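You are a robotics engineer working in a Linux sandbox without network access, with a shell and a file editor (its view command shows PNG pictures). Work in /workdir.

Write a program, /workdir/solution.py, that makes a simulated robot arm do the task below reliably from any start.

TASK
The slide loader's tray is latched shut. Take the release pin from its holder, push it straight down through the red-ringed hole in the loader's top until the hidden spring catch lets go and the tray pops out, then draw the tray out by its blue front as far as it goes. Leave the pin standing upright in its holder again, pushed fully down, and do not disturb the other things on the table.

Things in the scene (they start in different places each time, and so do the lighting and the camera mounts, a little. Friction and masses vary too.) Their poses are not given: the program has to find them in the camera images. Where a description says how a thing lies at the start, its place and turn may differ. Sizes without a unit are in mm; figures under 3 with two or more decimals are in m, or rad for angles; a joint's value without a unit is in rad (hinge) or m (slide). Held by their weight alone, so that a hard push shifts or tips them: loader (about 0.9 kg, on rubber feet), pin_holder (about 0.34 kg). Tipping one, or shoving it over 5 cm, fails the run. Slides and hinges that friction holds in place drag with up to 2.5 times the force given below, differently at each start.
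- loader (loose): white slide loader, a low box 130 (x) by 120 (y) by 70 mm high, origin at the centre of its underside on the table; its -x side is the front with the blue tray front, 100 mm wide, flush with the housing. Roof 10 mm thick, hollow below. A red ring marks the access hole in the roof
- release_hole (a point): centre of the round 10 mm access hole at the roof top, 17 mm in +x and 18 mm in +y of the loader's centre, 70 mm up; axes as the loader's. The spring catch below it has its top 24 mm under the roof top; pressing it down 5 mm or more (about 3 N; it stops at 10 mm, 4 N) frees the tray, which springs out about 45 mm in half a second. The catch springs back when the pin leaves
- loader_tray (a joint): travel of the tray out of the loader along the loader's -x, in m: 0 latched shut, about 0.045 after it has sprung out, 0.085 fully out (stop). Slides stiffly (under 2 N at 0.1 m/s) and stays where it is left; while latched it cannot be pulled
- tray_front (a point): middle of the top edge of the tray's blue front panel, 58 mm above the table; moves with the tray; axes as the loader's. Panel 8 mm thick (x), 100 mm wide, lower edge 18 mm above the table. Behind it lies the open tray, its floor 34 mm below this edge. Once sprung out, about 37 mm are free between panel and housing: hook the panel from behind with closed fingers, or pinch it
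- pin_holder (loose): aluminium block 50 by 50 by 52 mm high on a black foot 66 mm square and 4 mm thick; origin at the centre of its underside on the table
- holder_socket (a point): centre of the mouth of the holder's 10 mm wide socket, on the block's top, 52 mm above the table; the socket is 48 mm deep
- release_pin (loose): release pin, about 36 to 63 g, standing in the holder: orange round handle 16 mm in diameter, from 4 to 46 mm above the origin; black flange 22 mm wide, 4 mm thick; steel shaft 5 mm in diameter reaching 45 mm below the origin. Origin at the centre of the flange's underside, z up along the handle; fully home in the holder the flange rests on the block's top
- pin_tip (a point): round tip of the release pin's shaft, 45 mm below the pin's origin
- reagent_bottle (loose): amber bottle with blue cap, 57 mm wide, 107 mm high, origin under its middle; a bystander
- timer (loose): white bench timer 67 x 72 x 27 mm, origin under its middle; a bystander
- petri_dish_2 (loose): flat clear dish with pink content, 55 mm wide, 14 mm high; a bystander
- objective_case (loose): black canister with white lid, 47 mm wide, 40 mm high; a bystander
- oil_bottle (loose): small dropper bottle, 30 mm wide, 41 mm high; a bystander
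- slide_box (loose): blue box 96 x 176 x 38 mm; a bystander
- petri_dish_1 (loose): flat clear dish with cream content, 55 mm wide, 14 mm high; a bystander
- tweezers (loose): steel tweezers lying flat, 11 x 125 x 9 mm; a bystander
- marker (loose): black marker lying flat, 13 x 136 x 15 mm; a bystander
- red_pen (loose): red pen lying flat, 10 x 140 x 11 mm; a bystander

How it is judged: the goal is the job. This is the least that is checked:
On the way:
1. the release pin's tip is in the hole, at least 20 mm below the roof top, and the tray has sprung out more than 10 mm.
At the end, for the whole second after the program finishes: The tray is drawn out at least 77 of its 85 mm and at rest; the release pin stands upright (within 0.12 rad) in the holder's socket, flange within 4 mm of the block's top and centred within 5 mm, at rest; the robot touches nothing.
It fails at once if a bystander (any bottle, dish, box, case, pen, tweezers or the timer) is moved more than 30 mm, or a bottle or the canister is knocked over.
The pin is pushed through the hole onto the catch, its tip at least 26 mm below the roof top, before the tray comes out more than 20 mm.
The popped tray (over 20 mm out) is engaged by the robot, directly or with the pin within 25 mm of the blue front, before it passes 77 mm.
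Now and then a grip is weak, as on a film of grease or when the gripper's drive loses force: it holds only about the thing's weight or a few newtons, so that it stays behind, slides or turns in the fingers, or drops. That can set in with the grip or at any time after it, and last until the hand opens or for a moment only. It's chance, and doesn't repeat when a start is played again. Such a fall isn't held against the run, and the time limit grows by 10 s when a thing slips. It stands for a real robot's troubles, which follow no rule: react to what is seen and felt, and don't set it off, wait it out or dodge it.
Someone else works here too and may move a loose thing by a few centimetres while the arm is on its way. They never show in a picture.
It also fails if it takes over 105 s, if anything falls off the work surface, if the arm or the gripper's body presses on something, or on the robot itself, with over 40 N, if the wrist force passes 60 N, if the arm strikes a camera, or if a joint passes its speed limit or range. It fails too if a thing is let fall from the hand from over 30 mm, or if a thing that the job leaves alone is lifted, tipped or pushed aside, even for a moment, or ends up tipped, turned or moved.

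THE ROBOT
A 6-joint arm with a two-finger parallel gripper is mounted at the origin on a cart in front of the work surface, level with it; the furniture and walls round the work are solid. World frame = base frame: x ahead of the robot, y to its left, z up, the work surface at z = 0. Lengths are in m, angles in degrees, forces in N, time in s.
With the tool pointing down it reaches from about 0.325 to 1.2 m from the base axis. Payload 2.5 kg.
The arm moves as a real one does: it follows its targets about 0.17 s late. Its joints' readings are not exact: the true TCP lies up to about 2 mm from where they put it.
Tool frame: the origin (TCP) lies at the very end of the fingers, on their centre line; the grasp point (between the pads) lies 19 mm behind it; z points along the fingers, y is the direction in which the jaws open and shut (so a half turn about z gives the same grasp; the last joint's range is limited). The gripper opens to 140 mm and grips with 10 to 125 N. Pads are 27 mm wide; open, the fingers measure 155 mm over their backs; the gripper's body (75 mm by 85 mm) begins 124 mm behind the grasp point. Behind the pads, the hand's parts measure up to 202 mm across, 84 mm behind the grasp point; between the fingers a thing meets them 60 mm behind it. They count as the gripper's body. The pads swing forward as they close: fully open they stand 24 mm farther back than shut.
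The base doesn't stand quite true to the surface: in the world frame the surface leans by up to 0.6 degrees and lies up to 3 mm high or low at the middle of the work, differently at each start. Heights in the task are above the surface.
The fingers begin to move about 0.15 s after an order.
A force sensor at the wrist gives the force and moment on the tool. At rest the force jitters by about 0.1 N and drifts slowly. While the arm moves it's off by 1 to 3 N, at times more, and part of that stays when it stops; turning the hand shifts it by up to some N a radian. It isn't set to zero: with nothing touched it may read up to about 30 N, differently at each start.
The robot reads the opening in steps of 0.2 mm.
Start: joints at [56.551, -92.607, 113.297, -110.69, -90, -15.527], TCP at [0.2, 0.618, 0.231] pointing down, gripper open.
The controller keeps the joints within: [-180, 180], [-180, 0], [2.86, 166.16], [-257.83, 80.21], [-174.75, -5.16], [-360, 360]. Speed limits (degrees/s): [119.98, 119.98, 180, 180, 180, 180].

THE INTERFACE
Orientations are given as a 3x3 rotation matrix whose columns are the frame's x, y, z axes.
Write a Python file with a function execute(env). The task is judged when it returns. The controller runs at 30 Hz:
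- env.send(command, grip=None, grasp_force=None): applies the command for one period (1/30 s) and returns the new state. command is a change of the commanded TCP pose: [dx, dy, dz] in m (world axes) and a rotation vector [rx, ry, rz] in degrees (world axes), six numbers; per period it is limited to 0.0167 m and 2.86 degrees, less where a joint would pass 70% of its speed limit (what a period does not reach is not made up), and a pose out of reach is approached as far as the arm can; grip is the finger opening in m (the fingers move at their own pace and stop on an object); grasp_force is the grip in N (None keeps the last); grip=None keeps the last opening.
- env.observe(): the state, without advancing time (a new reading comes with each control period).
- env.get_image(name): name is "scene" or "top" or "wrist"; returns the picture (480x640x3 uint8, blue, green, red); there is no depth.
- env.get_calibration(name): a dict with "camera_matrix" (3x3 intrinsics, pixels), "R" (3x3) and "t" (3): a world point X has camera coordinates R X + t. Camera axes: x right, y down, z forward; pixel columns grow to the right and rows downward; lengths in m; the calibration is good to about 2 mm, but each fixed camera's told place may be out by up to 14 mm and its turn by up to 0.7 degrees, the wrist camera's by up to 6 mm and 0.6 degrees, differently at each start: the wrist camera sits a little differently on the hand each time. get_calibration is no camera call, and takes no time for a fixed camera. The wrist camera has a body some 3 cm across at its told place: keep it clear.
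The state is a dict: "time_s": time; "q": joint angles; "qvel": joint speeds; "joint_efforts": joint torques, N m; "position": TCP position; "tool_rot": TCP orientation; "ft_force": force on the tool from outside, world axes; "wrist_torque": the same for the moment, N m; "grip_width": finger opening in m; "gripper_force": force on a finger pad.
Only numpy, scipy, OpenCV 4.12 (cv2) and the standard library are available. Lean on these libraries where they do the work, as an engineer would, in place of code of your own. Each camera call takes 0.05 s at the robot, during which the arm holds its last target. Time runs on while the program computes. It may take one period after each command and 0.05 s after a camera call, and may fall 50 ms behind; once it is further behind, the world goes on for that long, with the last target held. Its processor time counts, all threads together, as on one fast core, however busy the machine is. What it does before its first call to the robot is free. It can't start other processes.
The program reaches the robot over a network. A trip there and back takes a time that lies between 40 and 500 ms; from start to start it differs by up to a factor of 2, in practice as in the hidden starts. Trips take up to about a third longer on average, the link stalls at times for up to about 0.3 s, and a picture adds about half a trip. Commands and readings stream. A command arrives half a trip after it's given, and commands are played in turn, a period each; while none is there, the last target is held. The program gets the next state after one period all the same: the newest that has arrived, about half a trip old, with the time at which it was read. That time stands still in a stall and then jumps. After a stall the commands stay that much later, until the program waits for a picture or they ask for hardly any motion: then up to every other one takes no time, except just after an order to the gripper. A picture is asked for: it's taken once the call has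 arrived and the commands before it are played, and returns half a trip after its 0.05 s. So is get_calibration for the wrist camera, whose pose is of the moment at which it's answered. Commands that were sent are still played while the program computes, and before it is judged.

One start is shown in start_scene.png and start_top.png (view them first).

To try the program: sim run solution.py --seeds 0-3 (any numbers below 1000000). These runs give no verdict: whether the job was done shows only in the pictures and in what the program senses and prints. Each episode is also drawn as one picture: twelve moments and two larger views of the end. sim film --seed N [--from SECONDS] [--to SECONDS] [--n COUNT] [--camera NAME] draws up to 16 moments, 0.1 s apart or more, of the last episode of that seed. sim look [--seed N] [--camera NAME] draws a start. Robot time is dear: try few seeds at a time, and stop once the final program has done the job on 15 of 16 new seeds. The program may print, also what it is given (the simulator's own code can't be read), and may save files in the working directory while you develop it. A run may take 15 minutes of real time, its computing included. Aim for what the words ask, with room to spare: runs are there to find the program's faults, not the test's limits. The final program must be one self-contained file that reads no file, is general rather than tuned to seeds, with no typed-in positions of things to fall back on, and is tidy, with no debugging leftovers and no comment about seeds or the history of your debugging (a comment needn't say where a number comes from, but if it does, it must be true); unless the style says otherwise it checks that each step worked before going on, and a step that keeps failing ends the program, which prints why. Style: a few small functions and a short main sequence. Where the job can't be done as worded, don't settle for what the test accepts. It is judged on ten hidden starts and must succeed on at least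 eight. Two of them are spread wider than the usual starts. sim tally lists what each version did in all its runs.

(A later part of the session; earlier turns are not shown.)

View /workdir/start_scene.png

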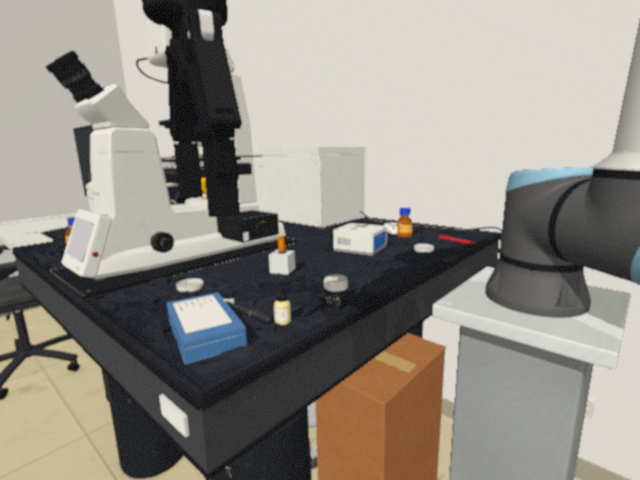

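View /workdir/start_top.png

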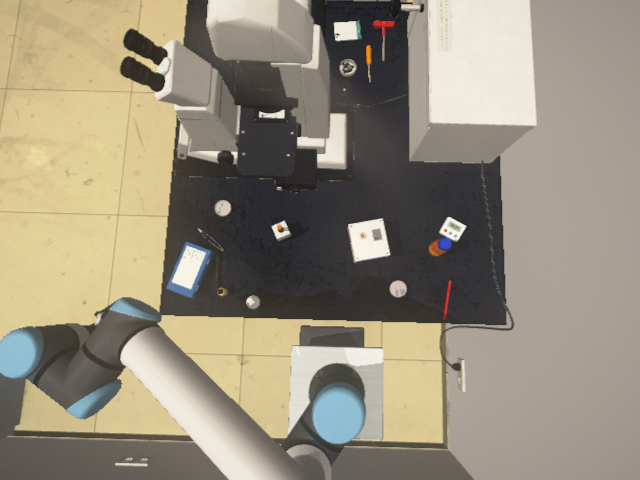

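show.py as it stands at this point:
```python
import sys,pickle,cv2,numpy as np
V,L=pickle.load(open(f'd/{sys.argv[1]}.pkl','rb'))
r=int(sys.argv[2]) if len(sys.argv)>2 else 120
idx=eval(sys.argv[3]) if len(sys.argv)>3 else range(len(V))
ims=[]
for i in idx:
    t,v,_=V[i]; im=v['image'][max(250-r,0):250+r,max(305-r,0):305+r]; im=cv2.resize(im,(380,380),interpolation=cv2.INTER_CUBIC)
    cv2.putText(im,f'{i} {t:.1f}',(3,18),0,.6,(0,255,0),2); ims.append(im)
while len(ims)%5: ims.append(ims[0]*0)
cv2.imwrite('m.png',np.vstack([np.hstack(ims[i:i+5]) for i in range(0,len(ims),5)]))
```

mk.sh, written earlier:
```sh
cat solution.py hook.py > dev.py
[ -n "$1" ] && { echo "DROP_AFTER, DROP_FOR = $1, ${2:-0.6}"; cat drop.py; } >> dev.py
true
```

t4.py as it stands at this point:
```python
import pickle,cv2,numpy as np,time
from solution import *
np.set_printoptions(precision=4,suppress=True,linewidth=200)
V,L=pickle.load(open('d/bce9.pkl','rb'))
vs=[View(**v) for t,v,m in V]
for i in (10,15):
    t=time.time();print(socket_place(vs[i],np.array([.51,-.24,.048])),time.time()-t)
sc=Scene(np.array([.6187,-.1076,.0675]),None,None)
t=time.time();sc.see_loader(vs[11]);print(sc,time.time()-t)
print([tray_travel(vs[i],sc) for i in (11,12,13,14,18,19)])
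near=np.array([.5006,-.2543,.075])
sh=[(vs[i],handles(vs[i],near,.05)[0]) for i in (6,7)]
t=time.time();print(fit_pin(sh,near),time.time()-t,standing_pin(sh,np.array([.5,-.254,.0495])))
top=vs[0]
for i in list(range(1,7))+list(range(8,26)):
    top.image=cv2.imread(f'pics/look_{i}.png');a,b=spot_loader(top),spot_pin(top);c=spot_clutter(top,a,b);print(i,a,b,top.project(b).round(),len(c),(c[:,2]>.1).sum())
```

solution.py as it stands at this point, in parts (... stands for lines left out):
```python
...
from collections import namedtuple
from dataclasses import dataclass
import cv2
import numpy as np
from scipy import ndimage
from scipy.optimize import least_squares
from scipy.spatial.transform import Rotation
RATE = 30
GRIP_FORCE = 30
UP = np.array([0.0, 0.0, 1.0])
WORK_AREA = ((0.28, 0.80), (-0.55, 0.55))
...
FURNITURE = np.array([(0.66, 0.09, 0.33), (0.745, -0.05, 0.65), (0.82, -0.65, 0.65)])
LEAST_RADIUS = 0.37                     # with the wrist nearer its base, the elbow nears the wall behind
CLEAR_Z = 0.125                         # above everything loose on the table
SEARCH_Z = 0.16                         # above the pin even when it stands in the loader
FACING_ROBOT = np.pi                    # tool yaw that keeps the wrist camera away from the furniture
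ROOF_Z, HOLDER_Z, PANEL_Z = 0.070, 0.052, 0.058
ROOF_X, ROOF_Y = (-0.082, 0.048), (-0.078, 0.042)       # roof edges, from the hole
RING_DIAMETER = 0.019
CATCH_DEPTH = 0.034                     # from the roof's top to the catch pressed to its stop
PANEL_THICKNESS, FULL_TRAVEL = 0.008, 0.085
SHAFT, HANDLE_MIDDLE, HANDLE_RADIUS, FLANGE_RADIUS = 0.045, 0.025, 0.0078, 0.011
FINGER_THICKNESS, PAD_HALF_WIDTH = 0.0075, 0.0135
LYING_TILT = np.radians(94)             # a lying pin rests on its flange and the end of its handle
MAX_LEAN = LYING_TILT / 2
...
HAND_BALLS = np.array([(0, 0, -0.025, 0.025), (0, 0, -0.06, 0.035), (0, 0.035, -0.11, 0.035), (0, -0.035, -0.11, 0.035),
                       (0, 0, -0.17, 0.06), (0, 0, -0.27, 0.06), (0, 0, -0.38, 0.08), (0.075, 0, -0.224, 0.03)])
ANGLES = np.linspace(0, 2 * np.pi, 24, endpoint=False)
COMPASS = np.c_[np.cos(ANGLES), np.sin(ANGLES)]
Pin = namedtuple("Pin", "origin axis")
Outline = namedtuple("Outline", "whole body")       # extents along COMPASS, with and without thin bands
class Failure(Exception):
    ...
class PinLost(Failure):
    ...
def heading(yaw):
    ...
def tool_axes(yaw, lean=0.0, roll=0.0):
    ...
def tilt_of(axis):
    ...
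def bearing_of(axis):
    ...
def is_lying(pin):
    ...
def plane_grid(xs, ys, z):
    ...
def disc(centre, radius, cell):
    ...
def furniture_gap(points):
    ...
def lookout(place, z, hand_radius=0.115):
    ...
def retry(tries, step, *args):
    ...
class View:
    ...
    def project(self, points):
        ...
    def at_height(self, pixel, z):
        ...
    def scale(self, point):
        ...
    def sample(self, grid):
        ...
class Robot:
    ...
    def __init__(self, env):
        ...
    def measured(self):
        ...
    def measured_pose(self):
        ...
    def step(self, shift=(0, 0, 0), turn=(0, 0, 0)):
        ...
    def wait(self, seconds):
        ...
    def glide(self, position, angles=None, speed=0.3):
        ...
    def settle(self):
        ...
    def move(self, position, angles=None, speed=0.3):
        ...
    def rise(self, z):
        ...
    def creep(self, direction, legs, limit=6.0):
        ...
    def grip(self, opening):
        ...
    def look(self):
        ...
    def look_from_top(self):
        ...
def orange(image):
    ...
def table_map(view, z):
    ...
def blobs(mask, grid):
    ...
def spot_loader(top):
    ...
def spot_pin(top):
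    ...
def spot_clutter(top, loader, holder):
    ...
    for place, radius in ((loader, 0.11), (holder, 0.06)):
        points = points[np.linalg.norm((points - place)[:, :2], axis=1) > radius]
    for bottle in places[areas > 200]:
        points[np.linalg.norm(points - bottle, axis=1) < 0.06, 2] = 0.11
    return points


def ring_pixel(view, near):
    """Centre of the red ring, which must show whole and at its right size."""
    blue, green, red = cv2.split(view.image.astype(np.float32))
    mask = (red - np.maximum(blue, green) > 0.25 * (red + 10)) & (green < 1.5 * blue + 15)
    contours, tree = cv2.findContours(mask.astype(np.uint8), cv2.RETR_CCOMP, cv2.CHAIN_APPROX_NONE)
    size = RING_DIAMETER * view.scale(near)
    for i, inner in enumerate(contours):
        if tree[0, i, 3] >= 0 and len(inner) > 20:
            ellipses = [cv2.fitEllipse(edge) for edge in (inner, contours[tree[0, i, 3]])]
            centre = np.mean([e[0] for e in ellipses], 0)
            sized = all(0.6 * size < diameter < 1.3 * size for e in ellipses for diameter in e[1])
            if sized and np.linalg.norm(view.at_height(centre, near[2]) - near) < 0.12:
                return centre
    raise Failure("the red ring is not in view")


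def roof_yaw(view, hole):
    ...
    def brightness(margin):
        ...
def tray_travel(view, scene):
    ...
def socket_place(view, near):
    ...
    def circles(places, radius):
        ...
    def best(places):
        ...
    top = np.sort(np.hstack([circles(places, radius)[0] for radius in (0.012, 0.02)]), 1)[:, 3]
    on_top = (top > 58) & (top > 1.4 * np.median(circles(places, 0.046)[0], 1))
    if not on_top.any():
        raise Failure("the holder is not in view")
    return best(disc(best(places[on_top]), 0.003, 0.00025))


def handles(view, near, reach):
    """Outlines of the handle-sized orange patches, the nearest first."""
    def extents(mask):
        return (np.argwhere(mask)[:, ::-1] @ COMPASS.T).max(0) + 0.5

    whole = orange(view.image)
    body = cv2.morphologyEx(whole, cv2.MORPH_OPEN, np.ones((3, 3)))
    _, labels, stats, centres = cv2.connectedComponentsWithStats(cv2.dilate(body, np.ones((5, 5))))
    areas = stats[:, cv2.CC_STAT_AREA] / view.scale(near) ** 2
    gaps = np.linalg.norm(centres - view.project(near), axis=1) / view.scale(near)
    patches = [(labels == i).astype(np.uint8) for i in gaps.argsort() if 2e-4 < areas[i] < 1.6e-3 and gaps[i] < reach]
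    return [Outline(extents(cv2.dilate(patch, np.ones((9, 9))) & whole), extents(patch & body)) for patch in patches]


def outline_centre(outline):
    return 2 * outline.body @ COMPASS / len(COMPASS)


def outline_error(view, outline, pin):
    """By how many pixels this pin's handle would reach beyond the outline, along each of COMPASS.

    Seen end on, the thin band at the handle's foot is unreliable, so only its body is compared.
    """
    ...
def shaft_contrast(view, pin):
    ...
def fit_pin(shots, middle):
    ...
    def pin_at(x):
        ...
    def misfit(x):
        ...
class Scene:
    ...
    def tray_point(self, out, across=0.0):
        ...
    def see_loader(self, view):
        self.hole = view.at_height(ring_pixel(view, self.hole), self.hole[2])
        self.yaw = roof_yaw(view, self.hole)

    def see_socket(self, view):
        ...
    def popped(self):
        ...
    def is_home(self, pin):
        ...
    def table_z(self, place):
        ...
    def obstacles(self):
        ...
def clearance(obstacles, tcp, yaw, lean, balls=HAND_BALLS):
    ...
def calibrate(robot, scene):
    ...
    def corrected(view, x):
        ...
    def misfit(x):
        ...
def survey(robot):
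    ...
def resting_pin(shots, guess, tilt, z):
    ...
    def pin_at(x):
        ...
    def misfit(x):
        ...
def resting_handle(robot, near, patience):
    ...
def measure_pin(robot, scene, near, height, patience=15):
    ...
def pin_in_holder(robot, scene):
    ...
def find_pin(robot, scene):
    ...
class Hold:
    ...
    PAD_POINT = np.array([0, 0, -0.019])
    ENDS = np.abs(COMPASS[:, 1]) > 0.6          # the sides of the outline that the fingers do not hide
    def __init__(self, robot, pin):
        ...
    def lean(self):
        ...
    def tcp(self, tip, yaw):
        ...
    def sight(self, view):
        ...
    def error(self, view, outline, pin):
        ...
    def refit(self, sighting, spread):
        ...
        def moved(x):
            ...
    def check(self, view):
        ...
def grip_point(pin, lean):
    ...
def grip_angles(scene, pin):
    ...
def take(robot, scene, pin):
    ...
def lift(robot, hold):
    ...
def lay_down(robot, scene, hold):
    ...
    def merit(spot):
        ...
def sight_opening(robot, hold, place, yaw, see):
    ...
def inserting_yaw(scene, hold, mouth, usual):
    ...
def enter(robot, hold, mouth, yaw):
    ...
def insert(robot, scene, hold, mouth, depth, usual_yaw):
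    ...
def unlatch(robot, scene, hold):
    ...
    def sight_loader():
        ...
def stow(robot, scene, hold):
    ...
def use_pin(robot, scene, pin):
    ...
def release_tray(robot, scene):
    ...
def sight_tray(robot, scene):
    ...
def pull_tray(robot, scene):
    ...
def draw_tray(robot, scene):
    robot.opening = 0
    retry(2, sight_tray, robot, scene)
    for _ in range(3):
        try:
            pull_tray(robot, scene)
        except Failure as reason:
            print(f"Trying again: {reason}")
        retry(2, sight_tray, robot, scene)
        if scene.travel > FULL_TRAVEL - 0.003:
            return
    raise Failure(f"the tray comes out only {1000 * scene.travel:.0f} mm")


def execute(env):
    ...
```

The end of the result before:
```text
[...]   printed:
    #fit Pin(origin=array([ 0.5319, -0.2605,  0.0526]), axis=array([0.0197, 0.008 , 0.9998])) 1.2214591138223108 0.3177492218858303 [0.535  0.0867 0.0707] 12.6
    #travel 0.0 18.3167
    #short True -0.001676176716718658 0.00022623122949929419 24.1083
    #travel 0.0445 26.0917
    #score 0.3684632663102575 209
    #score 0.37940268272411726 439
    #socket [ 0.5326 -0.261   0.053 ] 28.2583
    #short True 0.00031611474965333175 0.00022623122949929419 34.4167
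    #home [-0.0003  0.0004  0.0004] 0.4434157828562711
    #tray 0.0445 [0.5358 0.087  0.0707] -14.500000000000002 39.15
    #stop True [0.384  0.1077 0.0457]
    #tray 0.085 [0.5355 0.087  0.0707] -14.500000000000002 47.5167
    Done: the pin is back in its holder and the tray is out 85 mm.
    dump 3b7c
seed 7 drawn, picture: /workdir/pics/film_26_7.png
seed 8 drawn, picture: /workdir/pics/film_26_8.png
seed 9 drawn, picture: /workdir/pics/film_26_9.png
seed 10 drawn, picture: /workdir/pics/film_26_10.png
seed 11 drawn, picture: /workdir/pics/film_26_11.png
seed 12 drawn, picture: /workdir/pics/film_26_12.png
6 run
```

```bash
cd /workdir; cat > t7.py <<'E'
import pickle,cv2,numpy as np
from solution import *
np.set_printoptions(precision=1,suppress=True,linewidth=200)
def body(im,k,q):
    c=im[235:345,265:345];w=orange(c);b=cv2.morphologyEx(w,cv2.MORPH_OPEN,np.ones((3,3)))
    n,lab,st,_=cv2.connectedComponentsWithStats(cv2.dilate(b,np.ones((5,5))));p=(lab==1+st[1:,4].argmax())&(b>0)
    ch=c[...,2].astype(int)-c[...,0]
    m=cv2.morphologyEx((p&(ch>k*np.percentile(ch[p],q))).astype(np.uint8),cv2.MORPH_OPEN,np.ones((3,3)))
    return (np.argwhere(m)[:,::-1]@COMPASS.T).max(0)[Hold.ENDS]
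for k,q in((0,25),(.5,25),(.65,25),(.8,20)):
  out=[];mean=[]
  for f in ['47ff','54b3','0a6d','bce9','7fc3','b673','6949','3b7c','d6f7','4d75']:
    V,L=pickle.load(open(f'd/{f}.pkl','rb'))
    t0={'d6f7':71,'4d75':71}.get(f,0)
    E=[body(v['image'],k,q) for t,v,_ in V[1:] if t>t0 and .013<L[np.abs(L[:,0]-t).argmin(),10]<.016]
    d=np.array(E)-E[0];out.append(np.abs(d).max());mean.append(max(np.abs(d[:,:7].mean(1)).max(),np.abs(d[:,7:].mean(1)).max()))
  print(k,q,np.array(out),np.array(mean))
E
python3 t7.py
```

```text
0 25 [1.  1.  0.9 0.9 0.7 2.  0.9 1.4 0.9 0.7] [0.6 0.4 0.3 0.3 0.2 1.1 0.2 0.6 0.4 0.2]
0.5 25 [1.  1.  1.  1.  0.3 1.  0.7 1.4 0.9 1. ] [0.5 0.4 0.4 0.3 0.1 0.3 0.1 0.4 0.4 0.2]
0.65 25 [1.  1.  1.  0.7 0.4 0.7 0.4 1.  0.9 0.5] [0.5 0.4 0.5 0.2 0.1 0.3 0.1 0.3 0.3 0.1]
0.8 20 [1.  1.  1.  0.7 0.  0.7 1.  1.  1.  0.7] [0.5 0.4 0.4 0.2 0.  0.3 0.2 0.4 0.3 0.3]
```

```bash
cd /workdir; python3 - <<'E'
s=open('solution.py').read()
def rep(a,b):
    global s
    assert s.count(a)==1,a
    s=s.replace(a,b)
def between(a,b,new):
    global s
    i=s.index(a);j=s.index(b,i);s=s[:i]+new+s[j:]
between("def handles(","def outline_centre",'''def handles(view, near, reach):
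    """Outlines of the handle-sized orange patches, the nearest first."""
    def thick(mask):
        return cv2.morphologyEx(mask, cv2.MORPH_OPEN, np.ones((3, 3)))

    def outline(patch):
        whole = cv2.dilate(patch.astype(np.uint8), np.ones((9, 9))) & mask
        body = thick(whole & (strength >= 0.65 * np.percentile(strength[whole > 0], 25)))
        return Outline(*((np.argwhere(m)[:, ::-1] @ COMPASS.T).max(0, initial=-1e4) + 0.5 for m in (whole, body)))

    mask, strength = orange(view.image), cv2.subtract(view.image[..., 2], view.image[..., 0])
    _, labels, stats, centres = cv2.connectedComponentsWithStats(cv2.dilate(thick(mask), np.ones((5, 5))))
    areas = stats[:, cv2.CC_STAT_AREA] / view.scale(near) ** 2
    gaps = np.linalg.norm(centres - view.project(near), axis=1) / view.scale(near)
    return [outline(labels == i) for i in gaps.argsort() if 2e-4 < areas[i] < 1.6e-3 and gaps[i] < reach]


''')
rep("FULL_TRAVEL - 0.003:","FULL_TRAVEL - 0.004:")
open('solution.py','w').write(s)
E
cat > t8.py <<'E'
import pickle,cv2,numpy as np
from solution import *
np.set_printoptions(precision=2,suppress=True,linewidth=200)
for f,s in {'47ff':(.5335,-.4198,.05),'54b3':(.4777,.3331,.0507),'7fc3':(.4092,-.4074,.0509),'b673':(.4517,.1476,.0519),'6949':(.396,.1639,.0481),'3b7c':(.5326,-.261,.053)}.items():
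    V,L=pickle.load(open(f'd/{f}.pkl','rb'));vs=[View(**v) for t,v,m in V];s=np.array(s);near=s+.025*UP
    sh=[(vs[i],handles(vs[i],near,.08)[0]) for i in (5,6)]
    p,m=fit_pin(sh,near);q,m2=resting_pin(sh,p,0,s[2]);print(np.degrees(tilt_of(p.axis)).round(1),(p.origin-s)*1e3,(q.origin-s)*1e3,round(m2,2),outline_error(vs[7],handles(vs[7],near,.02)[0],q)[::6])
E
python3 t8.py; sh mk.sh 8.0 4.5;  sim run dev.py --seeds 11-12; sh mk.sh 2.3;  sim run dev.py --seeds 13-14
```

```text
1.2 [ 0.49  0.27 -2.64] [-0.08 -0.32 -1.46] 0.47 [ 0.24  1.92 -0.02 -0.69]
1.3 [ 0.49 -0.05 -0.4 ] [ 1.04 -0.24 -0.02] 0.41 [ 0.47 -1.38 -0.3   0.18]
0.3 [-0.04  0.45 -0.58] [-0.02  0.38 -0.2 ] 0.24 [ 0.01  0.52  0.41 -0.26]
1.3 [ 0.08 -0.53 -0.09] [ 0.69 -0.69  0.1 ] 0.36 [ 1.59  0.11 -1.51 -0.09]
0.6 [-0.22 -0.5  -1.21] [-0.54 -0.8  -0.61] 0.35 [ 1.99  1.16 -0.63 -0.18]
0.4 [0.16 0.57 0.1 ] [ 0.04  0.73 -0.02] 0.31 [-0.94  0.53  0.53 -0.03]
seed 11: ran (60.58 s, 0.13 s of it while the program computed)
  peaks (forces smoothed over 0.04 s; joint_speed as a share of its limit): {'wrist_N': 18.38, 'joint_speed': 0.48}
  printed:
    #fit Pin(origin=array([0.396 , 0.1634, 0.0465]), axis=array([-0.0042, -0.0056,  1.    ])) 0.39930650140453283 0.33798270890791 [ 0.6017 -0.1493  0.0674] 13.5833
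    #bias [ 1.2167  0.714   0.6966  0.3083  0.2688  0.0237  0.245   0.0462 -0.19   -0.0854  0.6899 -0.1036 -0.0896  0.0021] Pin(origin=array([ 0.0002, -0.    ,  0.0101]), axis=array([-0.0003,  0.    , -1.    ]))
    #travel 0.0 19.5167
    #short True -0.011853938999361976 0.0003399824717365284 26.475
    #refit [-0.     -0.0317  0.1385] 0.2674993320066497
    The pin has shifted in the fingers.
    Putting the pin back for a fresh grip: the pin did not stop at the depth it should
    dropped at [ 0.5417 -0.0548  0.1431]
    Looking for the pin: the pin is not in the fingers
    #fit Pin(origin=array([ 0.6059, -0.1508,  0.0737]), axis=array([ 0.3611, -0.1743,  0.9161])) 23.641382557264848 0.224201763953547 [ 0.6024 -0.1493  0.0674] 38.7333
    #down [-0.  0. -0.]
    #bias [ 1.7766  2.1067  1.9482  2.7584  1.7095  1.4935  1.1548 -1.0357 -0.9917 -1.1883 -1.2886 -0.9491 -0.9122 -0.9167] Pin(origin=array([ 0.0052, -0.    ,  0.0119]), axis=array([-0.4011,  0.    , -0.916 ]))
    #refit [ 0.0009  0.0008 -0.0154] 0.288028260060917
    #travel 0.042 47.8083
    #score 0.8233764473544487 100
    #score 0.9228128629741738 439
    #socket [0.3967 0.1639 0.048 ] 50.1
    #short True 0.00021844864419753168 0.3972463739016618 56.3917
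    #home [ 0.0005  0.0005 -0.0001] 0.2799091949349128
    Done: the pin is back in its holder and the tray is out 42 mm.
    dump 6949
seed 12: ran (53.68 s, 0.15 s of it while the program computed)
  peaks (forces smoothed over 0.04 s; joint_speed as a share of its limit): {'wrist_N': 17.7, 'joint_speed': 0.54}
  printed:
    #fit Pin(origin=array([ 0.5327, -0.2605,  0.053 ]), axis=array([-0.0027,  0.0063,  1.    ])) 0.39406850548718314 0.23268040449728636 [0.535  0.0867 0.0707] 12.6
    #bias [-0.4169 -0.4792 -0.2996 -0.1523 -0.3986 -0.3015  0.5483  0.0006 -0.1372 -0.1945  0.5617 -0.2406 -0.8578 -0.8234] Pin(origin=array([0.0001, 0.    , 0.0101]), axis=array([-0.0002, -0.    , -1.    ]))
    #travel 0.0 18.3417
    #short True -0.006746896615357753 0.0002442994005237625 24.7667
    #refit [-0.0003 -0.0045  0.0137] 0.3482291385688526
    The pin has shifted in the fingers.
    Looking for the pin: the pin is not in the fingers
    dropped at [0.5547 0.0815 0.1706]
    #fit Pin(origin=array([0.5322, 0.0876, 0.074 ]), axis=array([-0.4046,  0.1137,  0.9074])) 24.853322867335976 0.32561988032902145 [0.535  0.0866 0.0707] 31.4917
    #down [ 0.  0. -0.]
    #bias [ 2.1501  2.9792  3.6675  3.8733  3.4747  2.8322  2.1167  0.9325  0.5263  0.2808  0.9192  0.065  -0.1676 -0.3969] Pin(origin=array([-0.0055, -0.    ,  0.012 ]), axis=array([ 0.4202,  0.    , -0.9074]))
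    #refit [0.0005 0.0013 0.0714] 0.4093434379655854
    #travel 0.0445 40.65
    #refit [-0.     -0.002  -0.0526] 0.7691755892050158
    The pin has shifted in the fingers.
    #score 0.4999882708191003 181
    #score 0.5429752980014833 439
    #socket [ 0.5327 -0.2611  0.0528] 42.8083
    #refit [ 0.0001  0.     -0.0094] 0.7421110346167101
    The pin has shifted in the fingers.
    #short True 0.001166537579063029 -0.4243246023220807 49.5
    #home [ 0.0006  0.0001 -0.0001] 0.2583508275459525
    Done: the pin is back in its holder and the tray is out 44 mm.
    dump 3b7c
seed 11 drawn, picture: /workdir/pics/film_28_11.png
seed 12 drawn, picture: /workdir/pics/film_28_12.png
2 run
seed 13: ran (48.93 s, 0.16 s of it while the program computed)
  peaks (forces smoothed over 0.04 s; joint_speed as a share of its limit): {'wrist_N': 15.82, 'joint_speed': 0.54}; upsets: ['loader was moved 32 mm at 2.3 s']
  printed:
    #fit Pin(origin=array([ 0.5829, -0.3611,  0.0488]), axis=array([ 0.02  , -0.0011,  0.9998])) 1.148866929114022 0.2513941232186474 [0.5181 0.027  0.069 ] 13.1583
    #bias [-0.2224 -0.3527 -0.4367 -0.1758 -1.0128 -0.9641 -0.3766 -0.057  -0.2571  0.1515  0.7179 -0.0247 -0.0964  0.1728] Pin(origin=array([0.0001, 0.    , 0.0101]), axis=array([-0.0003, -0.    , -1.    ]))
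    Looking for the pin: the grip is weak
    dropped at [ 0.5832 -0.3612  0.16  ]
    #fit Pin(origin=array([ 0.5829, -0.3612,  0.0489]), axis=array([0.02  , 0.0009, 0.9998])) 1.1452214958282039 0.3117684465919949 [0.5181 0.027  0.069 ] 21.5083
    #bias [-0.2025 -0.3286 -0.4098 -0.1479 -0.9856 -0.9394 -0.3558 -0.0707 -0.2743  0.132   0.6975 -0.3033 -0.4801  0.1586] Pin(origin=array([0.0001, 0.    , 0.0101]), axis=array([-0.0003, -0.    , -1.    ]))
    #travel 0.0 28.6917
    #short True 6.015525116603859e-05 0.0002565039657138346 34.4333
    #travel 0.045 36.4917
    #score 0.07594286790502373 205
    #score 0.08019580277643429 439
    #socket [ 0.5826 -0.3608  0.0499] 38.8
    #short True 0.00031169161317701893 0.0002565039657138346 45.3333
    #home [-0.0001 -0.0001  0.0002] 0.2729753602061237
    Done: the pin is back in its holder and the tray is out 45 mm.
    dump 47e1
seed 14: ran (84.93 s, 0.33 s of it while the program computed)
  peaks (forces smoothed over 0.04 s; joint_speed as a share of its limit): {'wrist_N': 19.21, 'joint_speed': 0.53}
  printed:
    #fit Pin(origin=array([0.5392, 0.3639, 0.0508]), axis=array([0.0067, 0.0092, 0.9999])) 0.6488385422416424 0.29822254025435785 [ 0.5585 -0.0014  0.0694] 13.5833
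    #bias [-1.5522 -0.9956 -0.8111 -0.0374 -0.3837  0.1004  0.3312  0.6025  0.4629  0.1654  0.3809 -0.1813 -0.2049 -0.3378] Pin(origin=array([ 0.0002, -0.    ,  0.0101]), axis=array([-0.0003,  0.    , -1.    ]))
    dropped at [0.5668 0.1065 0.1751]
    Looking for the pin: the pin is not in the fingers
    #fit Pin(origin=array([0.5607, 0.1733, 0.016 ]), axis=array([ 0.1471, -0.971 , -0.1883])) 100.85348506619576 0.4274023544901162 [ 0.5585 -0.0014  0.0694] 25.75
    #lying Pin(origin=array([0.5619, 0.1737, 0.0108]), axis=array([ 0.1215, -0.9901, -0.0698])) 0.460018913792972 0.013085039384081086 [0.0104 0.0804]
    #down [-0.      0.     -0.0012]
    #bias [-1.1406 -1.3755 -1.0101  0.0207 -0.522  -0.0154  0.7252  3.5952  4.3087  5.2191  7.2193  4.7544  3.3115  2.1236] Pin(origin=array([ 0.024 , -0.    , -0.0107]), axis=array([-0.9976, -0.    ,  0.0698]))
    #refit [-0.004   0.0055  0.0214] 1.3689005611472507
    #lay 0.5399999999999999 0.11999999999999977 1.9198621771937625 0.04383508770581018
    #fit Pin(origin=array([0.5471, 0.0984, 0.0164]), axis=array([-0.3065,  0.9202, -0.2435])) 104.09487158085923 0.42490263506489406 [ 0.5585 -0.0014  0.0694] 47.5333
    #lying Pin(origin=array([0.5485, 0.0981, 0.0106]), axis=array([-0.3502,  0.9341, -0.0698])) 0.4564892485128028 0.012084595976733184 [0.0104 0.0804]
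    #down [ 0.    -0.    -0.003]
    #bias [-0.1059  0.4709  0.598   1.1353  1.022   0.9652  0.5758  0.3344 -0.2673 -0.7601 -0.6967 -1.5865 -1.5912 -1.6955] Pin(origin=array([-0.0125, -0.    ,  0.0102]), axis=array([ 0.7313,  0.    , -0.6821]))
    #refit [ 0.0005  0.0005 -0.0027] 0.5477816430877956
    #travel 0.0 58.7667
    #short True 0.0009819874493474517 -0.8229612176097197 66.4333
    #travel 0.045 70.7083
    #score 0.34066465381678845 97
    #score 0.3817875167724079 439
    #socket [0.5396 0.3652 0.0513] 73.3083
    #short True 0.001244468406284921 -0.8229612176097197 80.2417
    #home [-0.0005  0.0014  0.0001] 0.2243660681181624
    Done: the pin is back in its holder and the tray is out 45 mm.
    dump 92d6
seed 13 drawn, picture: /workdir/pics/film_30_13.png
seed 14 drawn, picture: /workdir/pics/film_30_14.png
2 run
```

```bash
cd /workdir; for s in $(seq 100 139); do sim look --seed $s --camera top >/dev/null; done; ls pics | grep look | wc -l; cat > t9.py <<'E'
import pickle,cv2,numpy as np,glob,solution
from solution import *
np.set_printoptions(precision=3,suppress=True,linewidth=200)
V,L=pickle.load(open('d/234c.pkl','rb'));top=View(**V[0][1]);T=[]
for i in list(range(1,7))+list(range(8,66)):
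    top.image=cv2.imread(f'pics/look_{i}.png')
    grid, colours = table_map(top, HOLDER_Z + HANDLE_MIDDLE)
    areas, places = blobs(cv2.dilate(orange(colours), np.ones((3, 3))), grid)
    white = grid[colours.min(2) > 95]
    try: a=spot_loader(top)
    except Failure: a=np.zeros(3)
    b=spot_pin(top)
    print(i,a[:2],b[:2],[(int(ar),int(np.sum(np.linalg.norm(white - p, axis=1) < 0.03))) for ar,p in zip(areas,places) if ar>15])
    if i>25:T.append(top.image[170:320,170:490])
cv2.imwrite('m.png',np.vstack([np.hstack(T[i:i+5]) for i in range(0,40,5)]))
src=open('solution.py').read()
for th in (.12,.18,.25,.32,.4):
    ns={};exec(src.replace('0.25 * (red + 10)',f'{th} * (red + 10)'),ns);ok=n=0
    for f in glob.glob('d/????.pkl'):
        V,L=pickle.load(open(f,'rb'))
        for t,v,(p,R) in V[1:]:
            if p[2]<.12: continue
            n+=1
            try: ns['ring_pixel'](View(**v),np.r_[p[:2],.07]);ok+=1
            except ns['Failure']: pass
    print(th,ok,n)
E
python3 t9.py; python3 show.py 47e1 100 'range(len(V)-5,len(V))' ; mv m.png m1.png; python3 t9.py >/dev/null
```

View /workdir/m.png

View /workdir/m1.png

```text
65
1 [0.51  0.016] [0.518 0.04 ] [(107, 46), (535, 0), (95, 695), (192, 438), (29, 424)]
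2 [ 0.586 -0.116] [ 0.516 -0.266] [(500, 0), (190, 449), (121, 695)]
3 [ 0.528 -0.062] [ 0.448 -0.33 ] [(22, 50), (501, 0), (167, 478), (94, 696)]
4 [ 0.604 -0.028] [ 0.504 -0.408] [(539, 0), (174, 458), (45, 696)]
5 [ 0.574 -0.106] [0.352 0.186] [(124, 580), (19, 58), (640, 0), (25, 696)]
6 [ 0.562 -0.014] [0.486 0.258] [(572, 0), (132, 547), (39, 695)]
8 [0.498 0.092] [ 0.556 -0.416] [(496, 0), (67, 697), (199, 418)]
9 [0.578 0.072] [0.43 0.14] [(63, 21), (608, 0), (122, 580), (121, 697)]
10 [ 0.52  -0.232] [0.466 0.306] [(17, 47), (676, 0), (150, 524), (36, 695)]
11 [ 0.574 -0.142] [ 0.426 -0.4  ] [(103, 61), (192, 422), (485, 0), (128, 696)]
12 [ 0.554 -0.178] [0.362 0.148] [(137, 551), (663, 0), (45, 696)]
13 [0.5  0.07] [ 0.52  -0.262] [(509, 0), (157, 483), (59, 697)]
14 [0.522 0.022] [ 0.614 -0.386] [(540, 0), (83, 695), (199, 440)]
15 [ 0.526 -0.034] [0.498 0.36 ] [(673, 0), (180, 452), (156, 695)]
16 [ 0.56  -0.104] [0.398 0.186] [(130, 559), (604, 0), (50, 697)]
17 [0.528 0.01 ] [ 0.506 -0.306] [(533, 0), (159, 487), (52, 696)]
18 [ 0.682 -0.148] [0.464 0.17 ] [(149, 31), (136, 557), (657, 0), (113, 695)]
19 [ 0.616 -0.148] [0.516 0.112] [(626, 0), (151, 522), (134, 696), (21, 444)]
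20 [0.502 0.08 ] [0.438 0.29 ] [(624, 0), (154, 529), (60, 696)]
21 [ 0.644 -0.024] [0.42  0.176] [(149, 542), (634, 0), (156, 697)]
22 [ 0.568 -0.124] [0.504 0.266] [(567, 0), (147, 501), (34, 697)]
23 [ 0.482 -0.222] [0.416 0.154] [(73, 6), (598, 0), (120, 581), (49, 697)]
24 [ 0.616 -0.104] [ 0.584 -0.304] [(96, 12), (545, 0), (201, 441), (173, 696), (24, 490)]
25 [ 0.568 -0.06 ] [ 0.52  -0.406] [(481, 0), (170, 478), (41, 696)]
26 [0.496 0.032] [0.38  0.204] [(28, 15), (126, 580), (624, 0), (47, 697)]
27 [ 0.542 -0.054] [ 0.558 -0.034] [(41, 54), (473, 0), (124, 695), (167, 455)]
28 [ 0.502 -0.138] [ 0.63  -0.268] [(462, 0), (59, 697), (170, 468)]
29 [ 0.614 -0.184] [0.42  0.176] [(121, 563), (596, 0), (42, 697)]
30 [ 0.572 -0.086] [0.518 0.21 ] [(646, 0), (159, 520), (44, 696)]
31 [ 0.654 -0.036] [ 0.526 -0.382] [(495, 0), (184, 442)]
32 [ 0.606 -0.114] [0.4   0.206] [(150, 528), (698, 0), (162, 679)]
33 [ 0.566 -0.072] [ 0.442 -0.442] [(486, 0), (191, 455), (33, 696)]
34 [ 0.59 -0.17] [ 0.43  -0.462] [(517, 0), (198, 415), (101, 696)]
35 [ 0.588 -0.128] [0.444 0.2  ] [(611, 0), (137, 566), (47, 697)]
36 [ 0.528 -0.126] [0.386 0.238] [(146, 530), (694, 0), (165, 693), (36, 480)]
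37 [ 0.494 -0.198] [0.388 0.104] [(147, 542), (632, 0), (136, 695), (17, 613), (18, 437)]
38 [ 0.542 -0.018] [0.428 0.192] [(142, 544), (567, 0), (61, 695)]
39 [ 0.662 -0.134] [ 0.516 -0.31 ] [(459, 0), (157, 449), (43, 697)]
40 [ 0.614 -0.272] [0.518 0.204] [(18, 52), (698, 0), (132, 555), (41, 697)]
41 [ 0.496 -0.128] [ 0.36  -0.328] [(149, 517), (457, 0), (34, 696)]
42 [ 0.566 -0.05 ] [ 0.48  -0.276] [(478, 0), (149, 489), (45, 695)]
43 [ 0.572 -0.104] [ 0.504 -0.482] [(455, 0), (206, 391), (128, 695)]
44 [ 0.494 -0.048] [ 0.514 -0.034] [(518, 0), (128, 696), (158, 492)]
45 [ 0.624 -0.102] [0.486 0.266] [(558, 0), (142, 539), (24, 695)]
46 [ 0.546 -0.176] [0.508 0.214] [(643, 0), (128, 535), (41, 694)]
47 [ 0.61  -0.022] [ 0.336 -0.29 ] [(160, 509), (495, 0), (91, 697)]
48 [ 0.592 -0.1  ] [0.446 0.226] [(136, 558), (557, 0), (126, 697)]
49 [ 0.562 -0.102] [ 0.584 -0.278] [(522, 0), (199, 423), (106, 697)]
50 [ 0.508 -0.008] [0.422 0.308] [(147, 507), (693, 0), (120, 696)]
51 [ 0.514 -0.064] [ 0.55  -0.312] [(18, 41), (45, 41), (472, 0), (42, 697), (150, 491)]
52 [0.534 0.038] [0.408 0.122] [(133, 573), (689, 0), (121, 695)]
53 [ 0.53  -0.104] [0.462 0.302] [(162, 511), (674, 0), (47, 697)]
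54 [ 0.648 -0.154] [0.51  0.134] [(645, 0), (138, 543), (24, 697)]
55 [ 0.594 -0.202] [ 0.408 -0.478] [(88, 43), (201, 391), (548, 0), (47, 694)]
56 [ 0.624 -0.23 ] [0.422 0.194] [(127, 570), (668, 0), (22, 696)]
57 [0.504 0.018] [0.474 0.282] [(28, 33), (587, 0), (143, 511), (48, 694)]
58 [0.594 0.034] [0.392 0.242] [(80, 39), (151, 512), (550, 0), (157, 695)]
59 [ 0.608 -0.138] [ 0.548 -0.434] [(511, 0), (206, 396), (129, 697)]
60 [ 0.606 -0.062] [0.384 0.304] [(37, 9), (161, 517), (660, 0), (65, 697)]
61 [ 0.63  -0.222] [0.48  0.306] [(68, 0), (452, 662), (641, 0), (160, 508), (138, 695), (45, 531)]
62 [ 0.554 -0.136] [ 0.452 -0.296] [(450, 0), (148, 495), (37, 697)]
63 [ 0.572 -0.122] [0.456 0.216] [(19, 40), (133, 539), (639, 0), (43, 695)]
64 [ 0.534 -0.054] [ 0.434 -0.26 ] [(157, 502), (493, 0), (95, 697)]
65 [ 0.492 -0.134] [ 0.418 -0.31 ] [(467, 0), (165, 488), (83, 696)]
0.12 91 196
0.18 91 196
0.25 91 196
0.32 90 196
0.4 85 196
```

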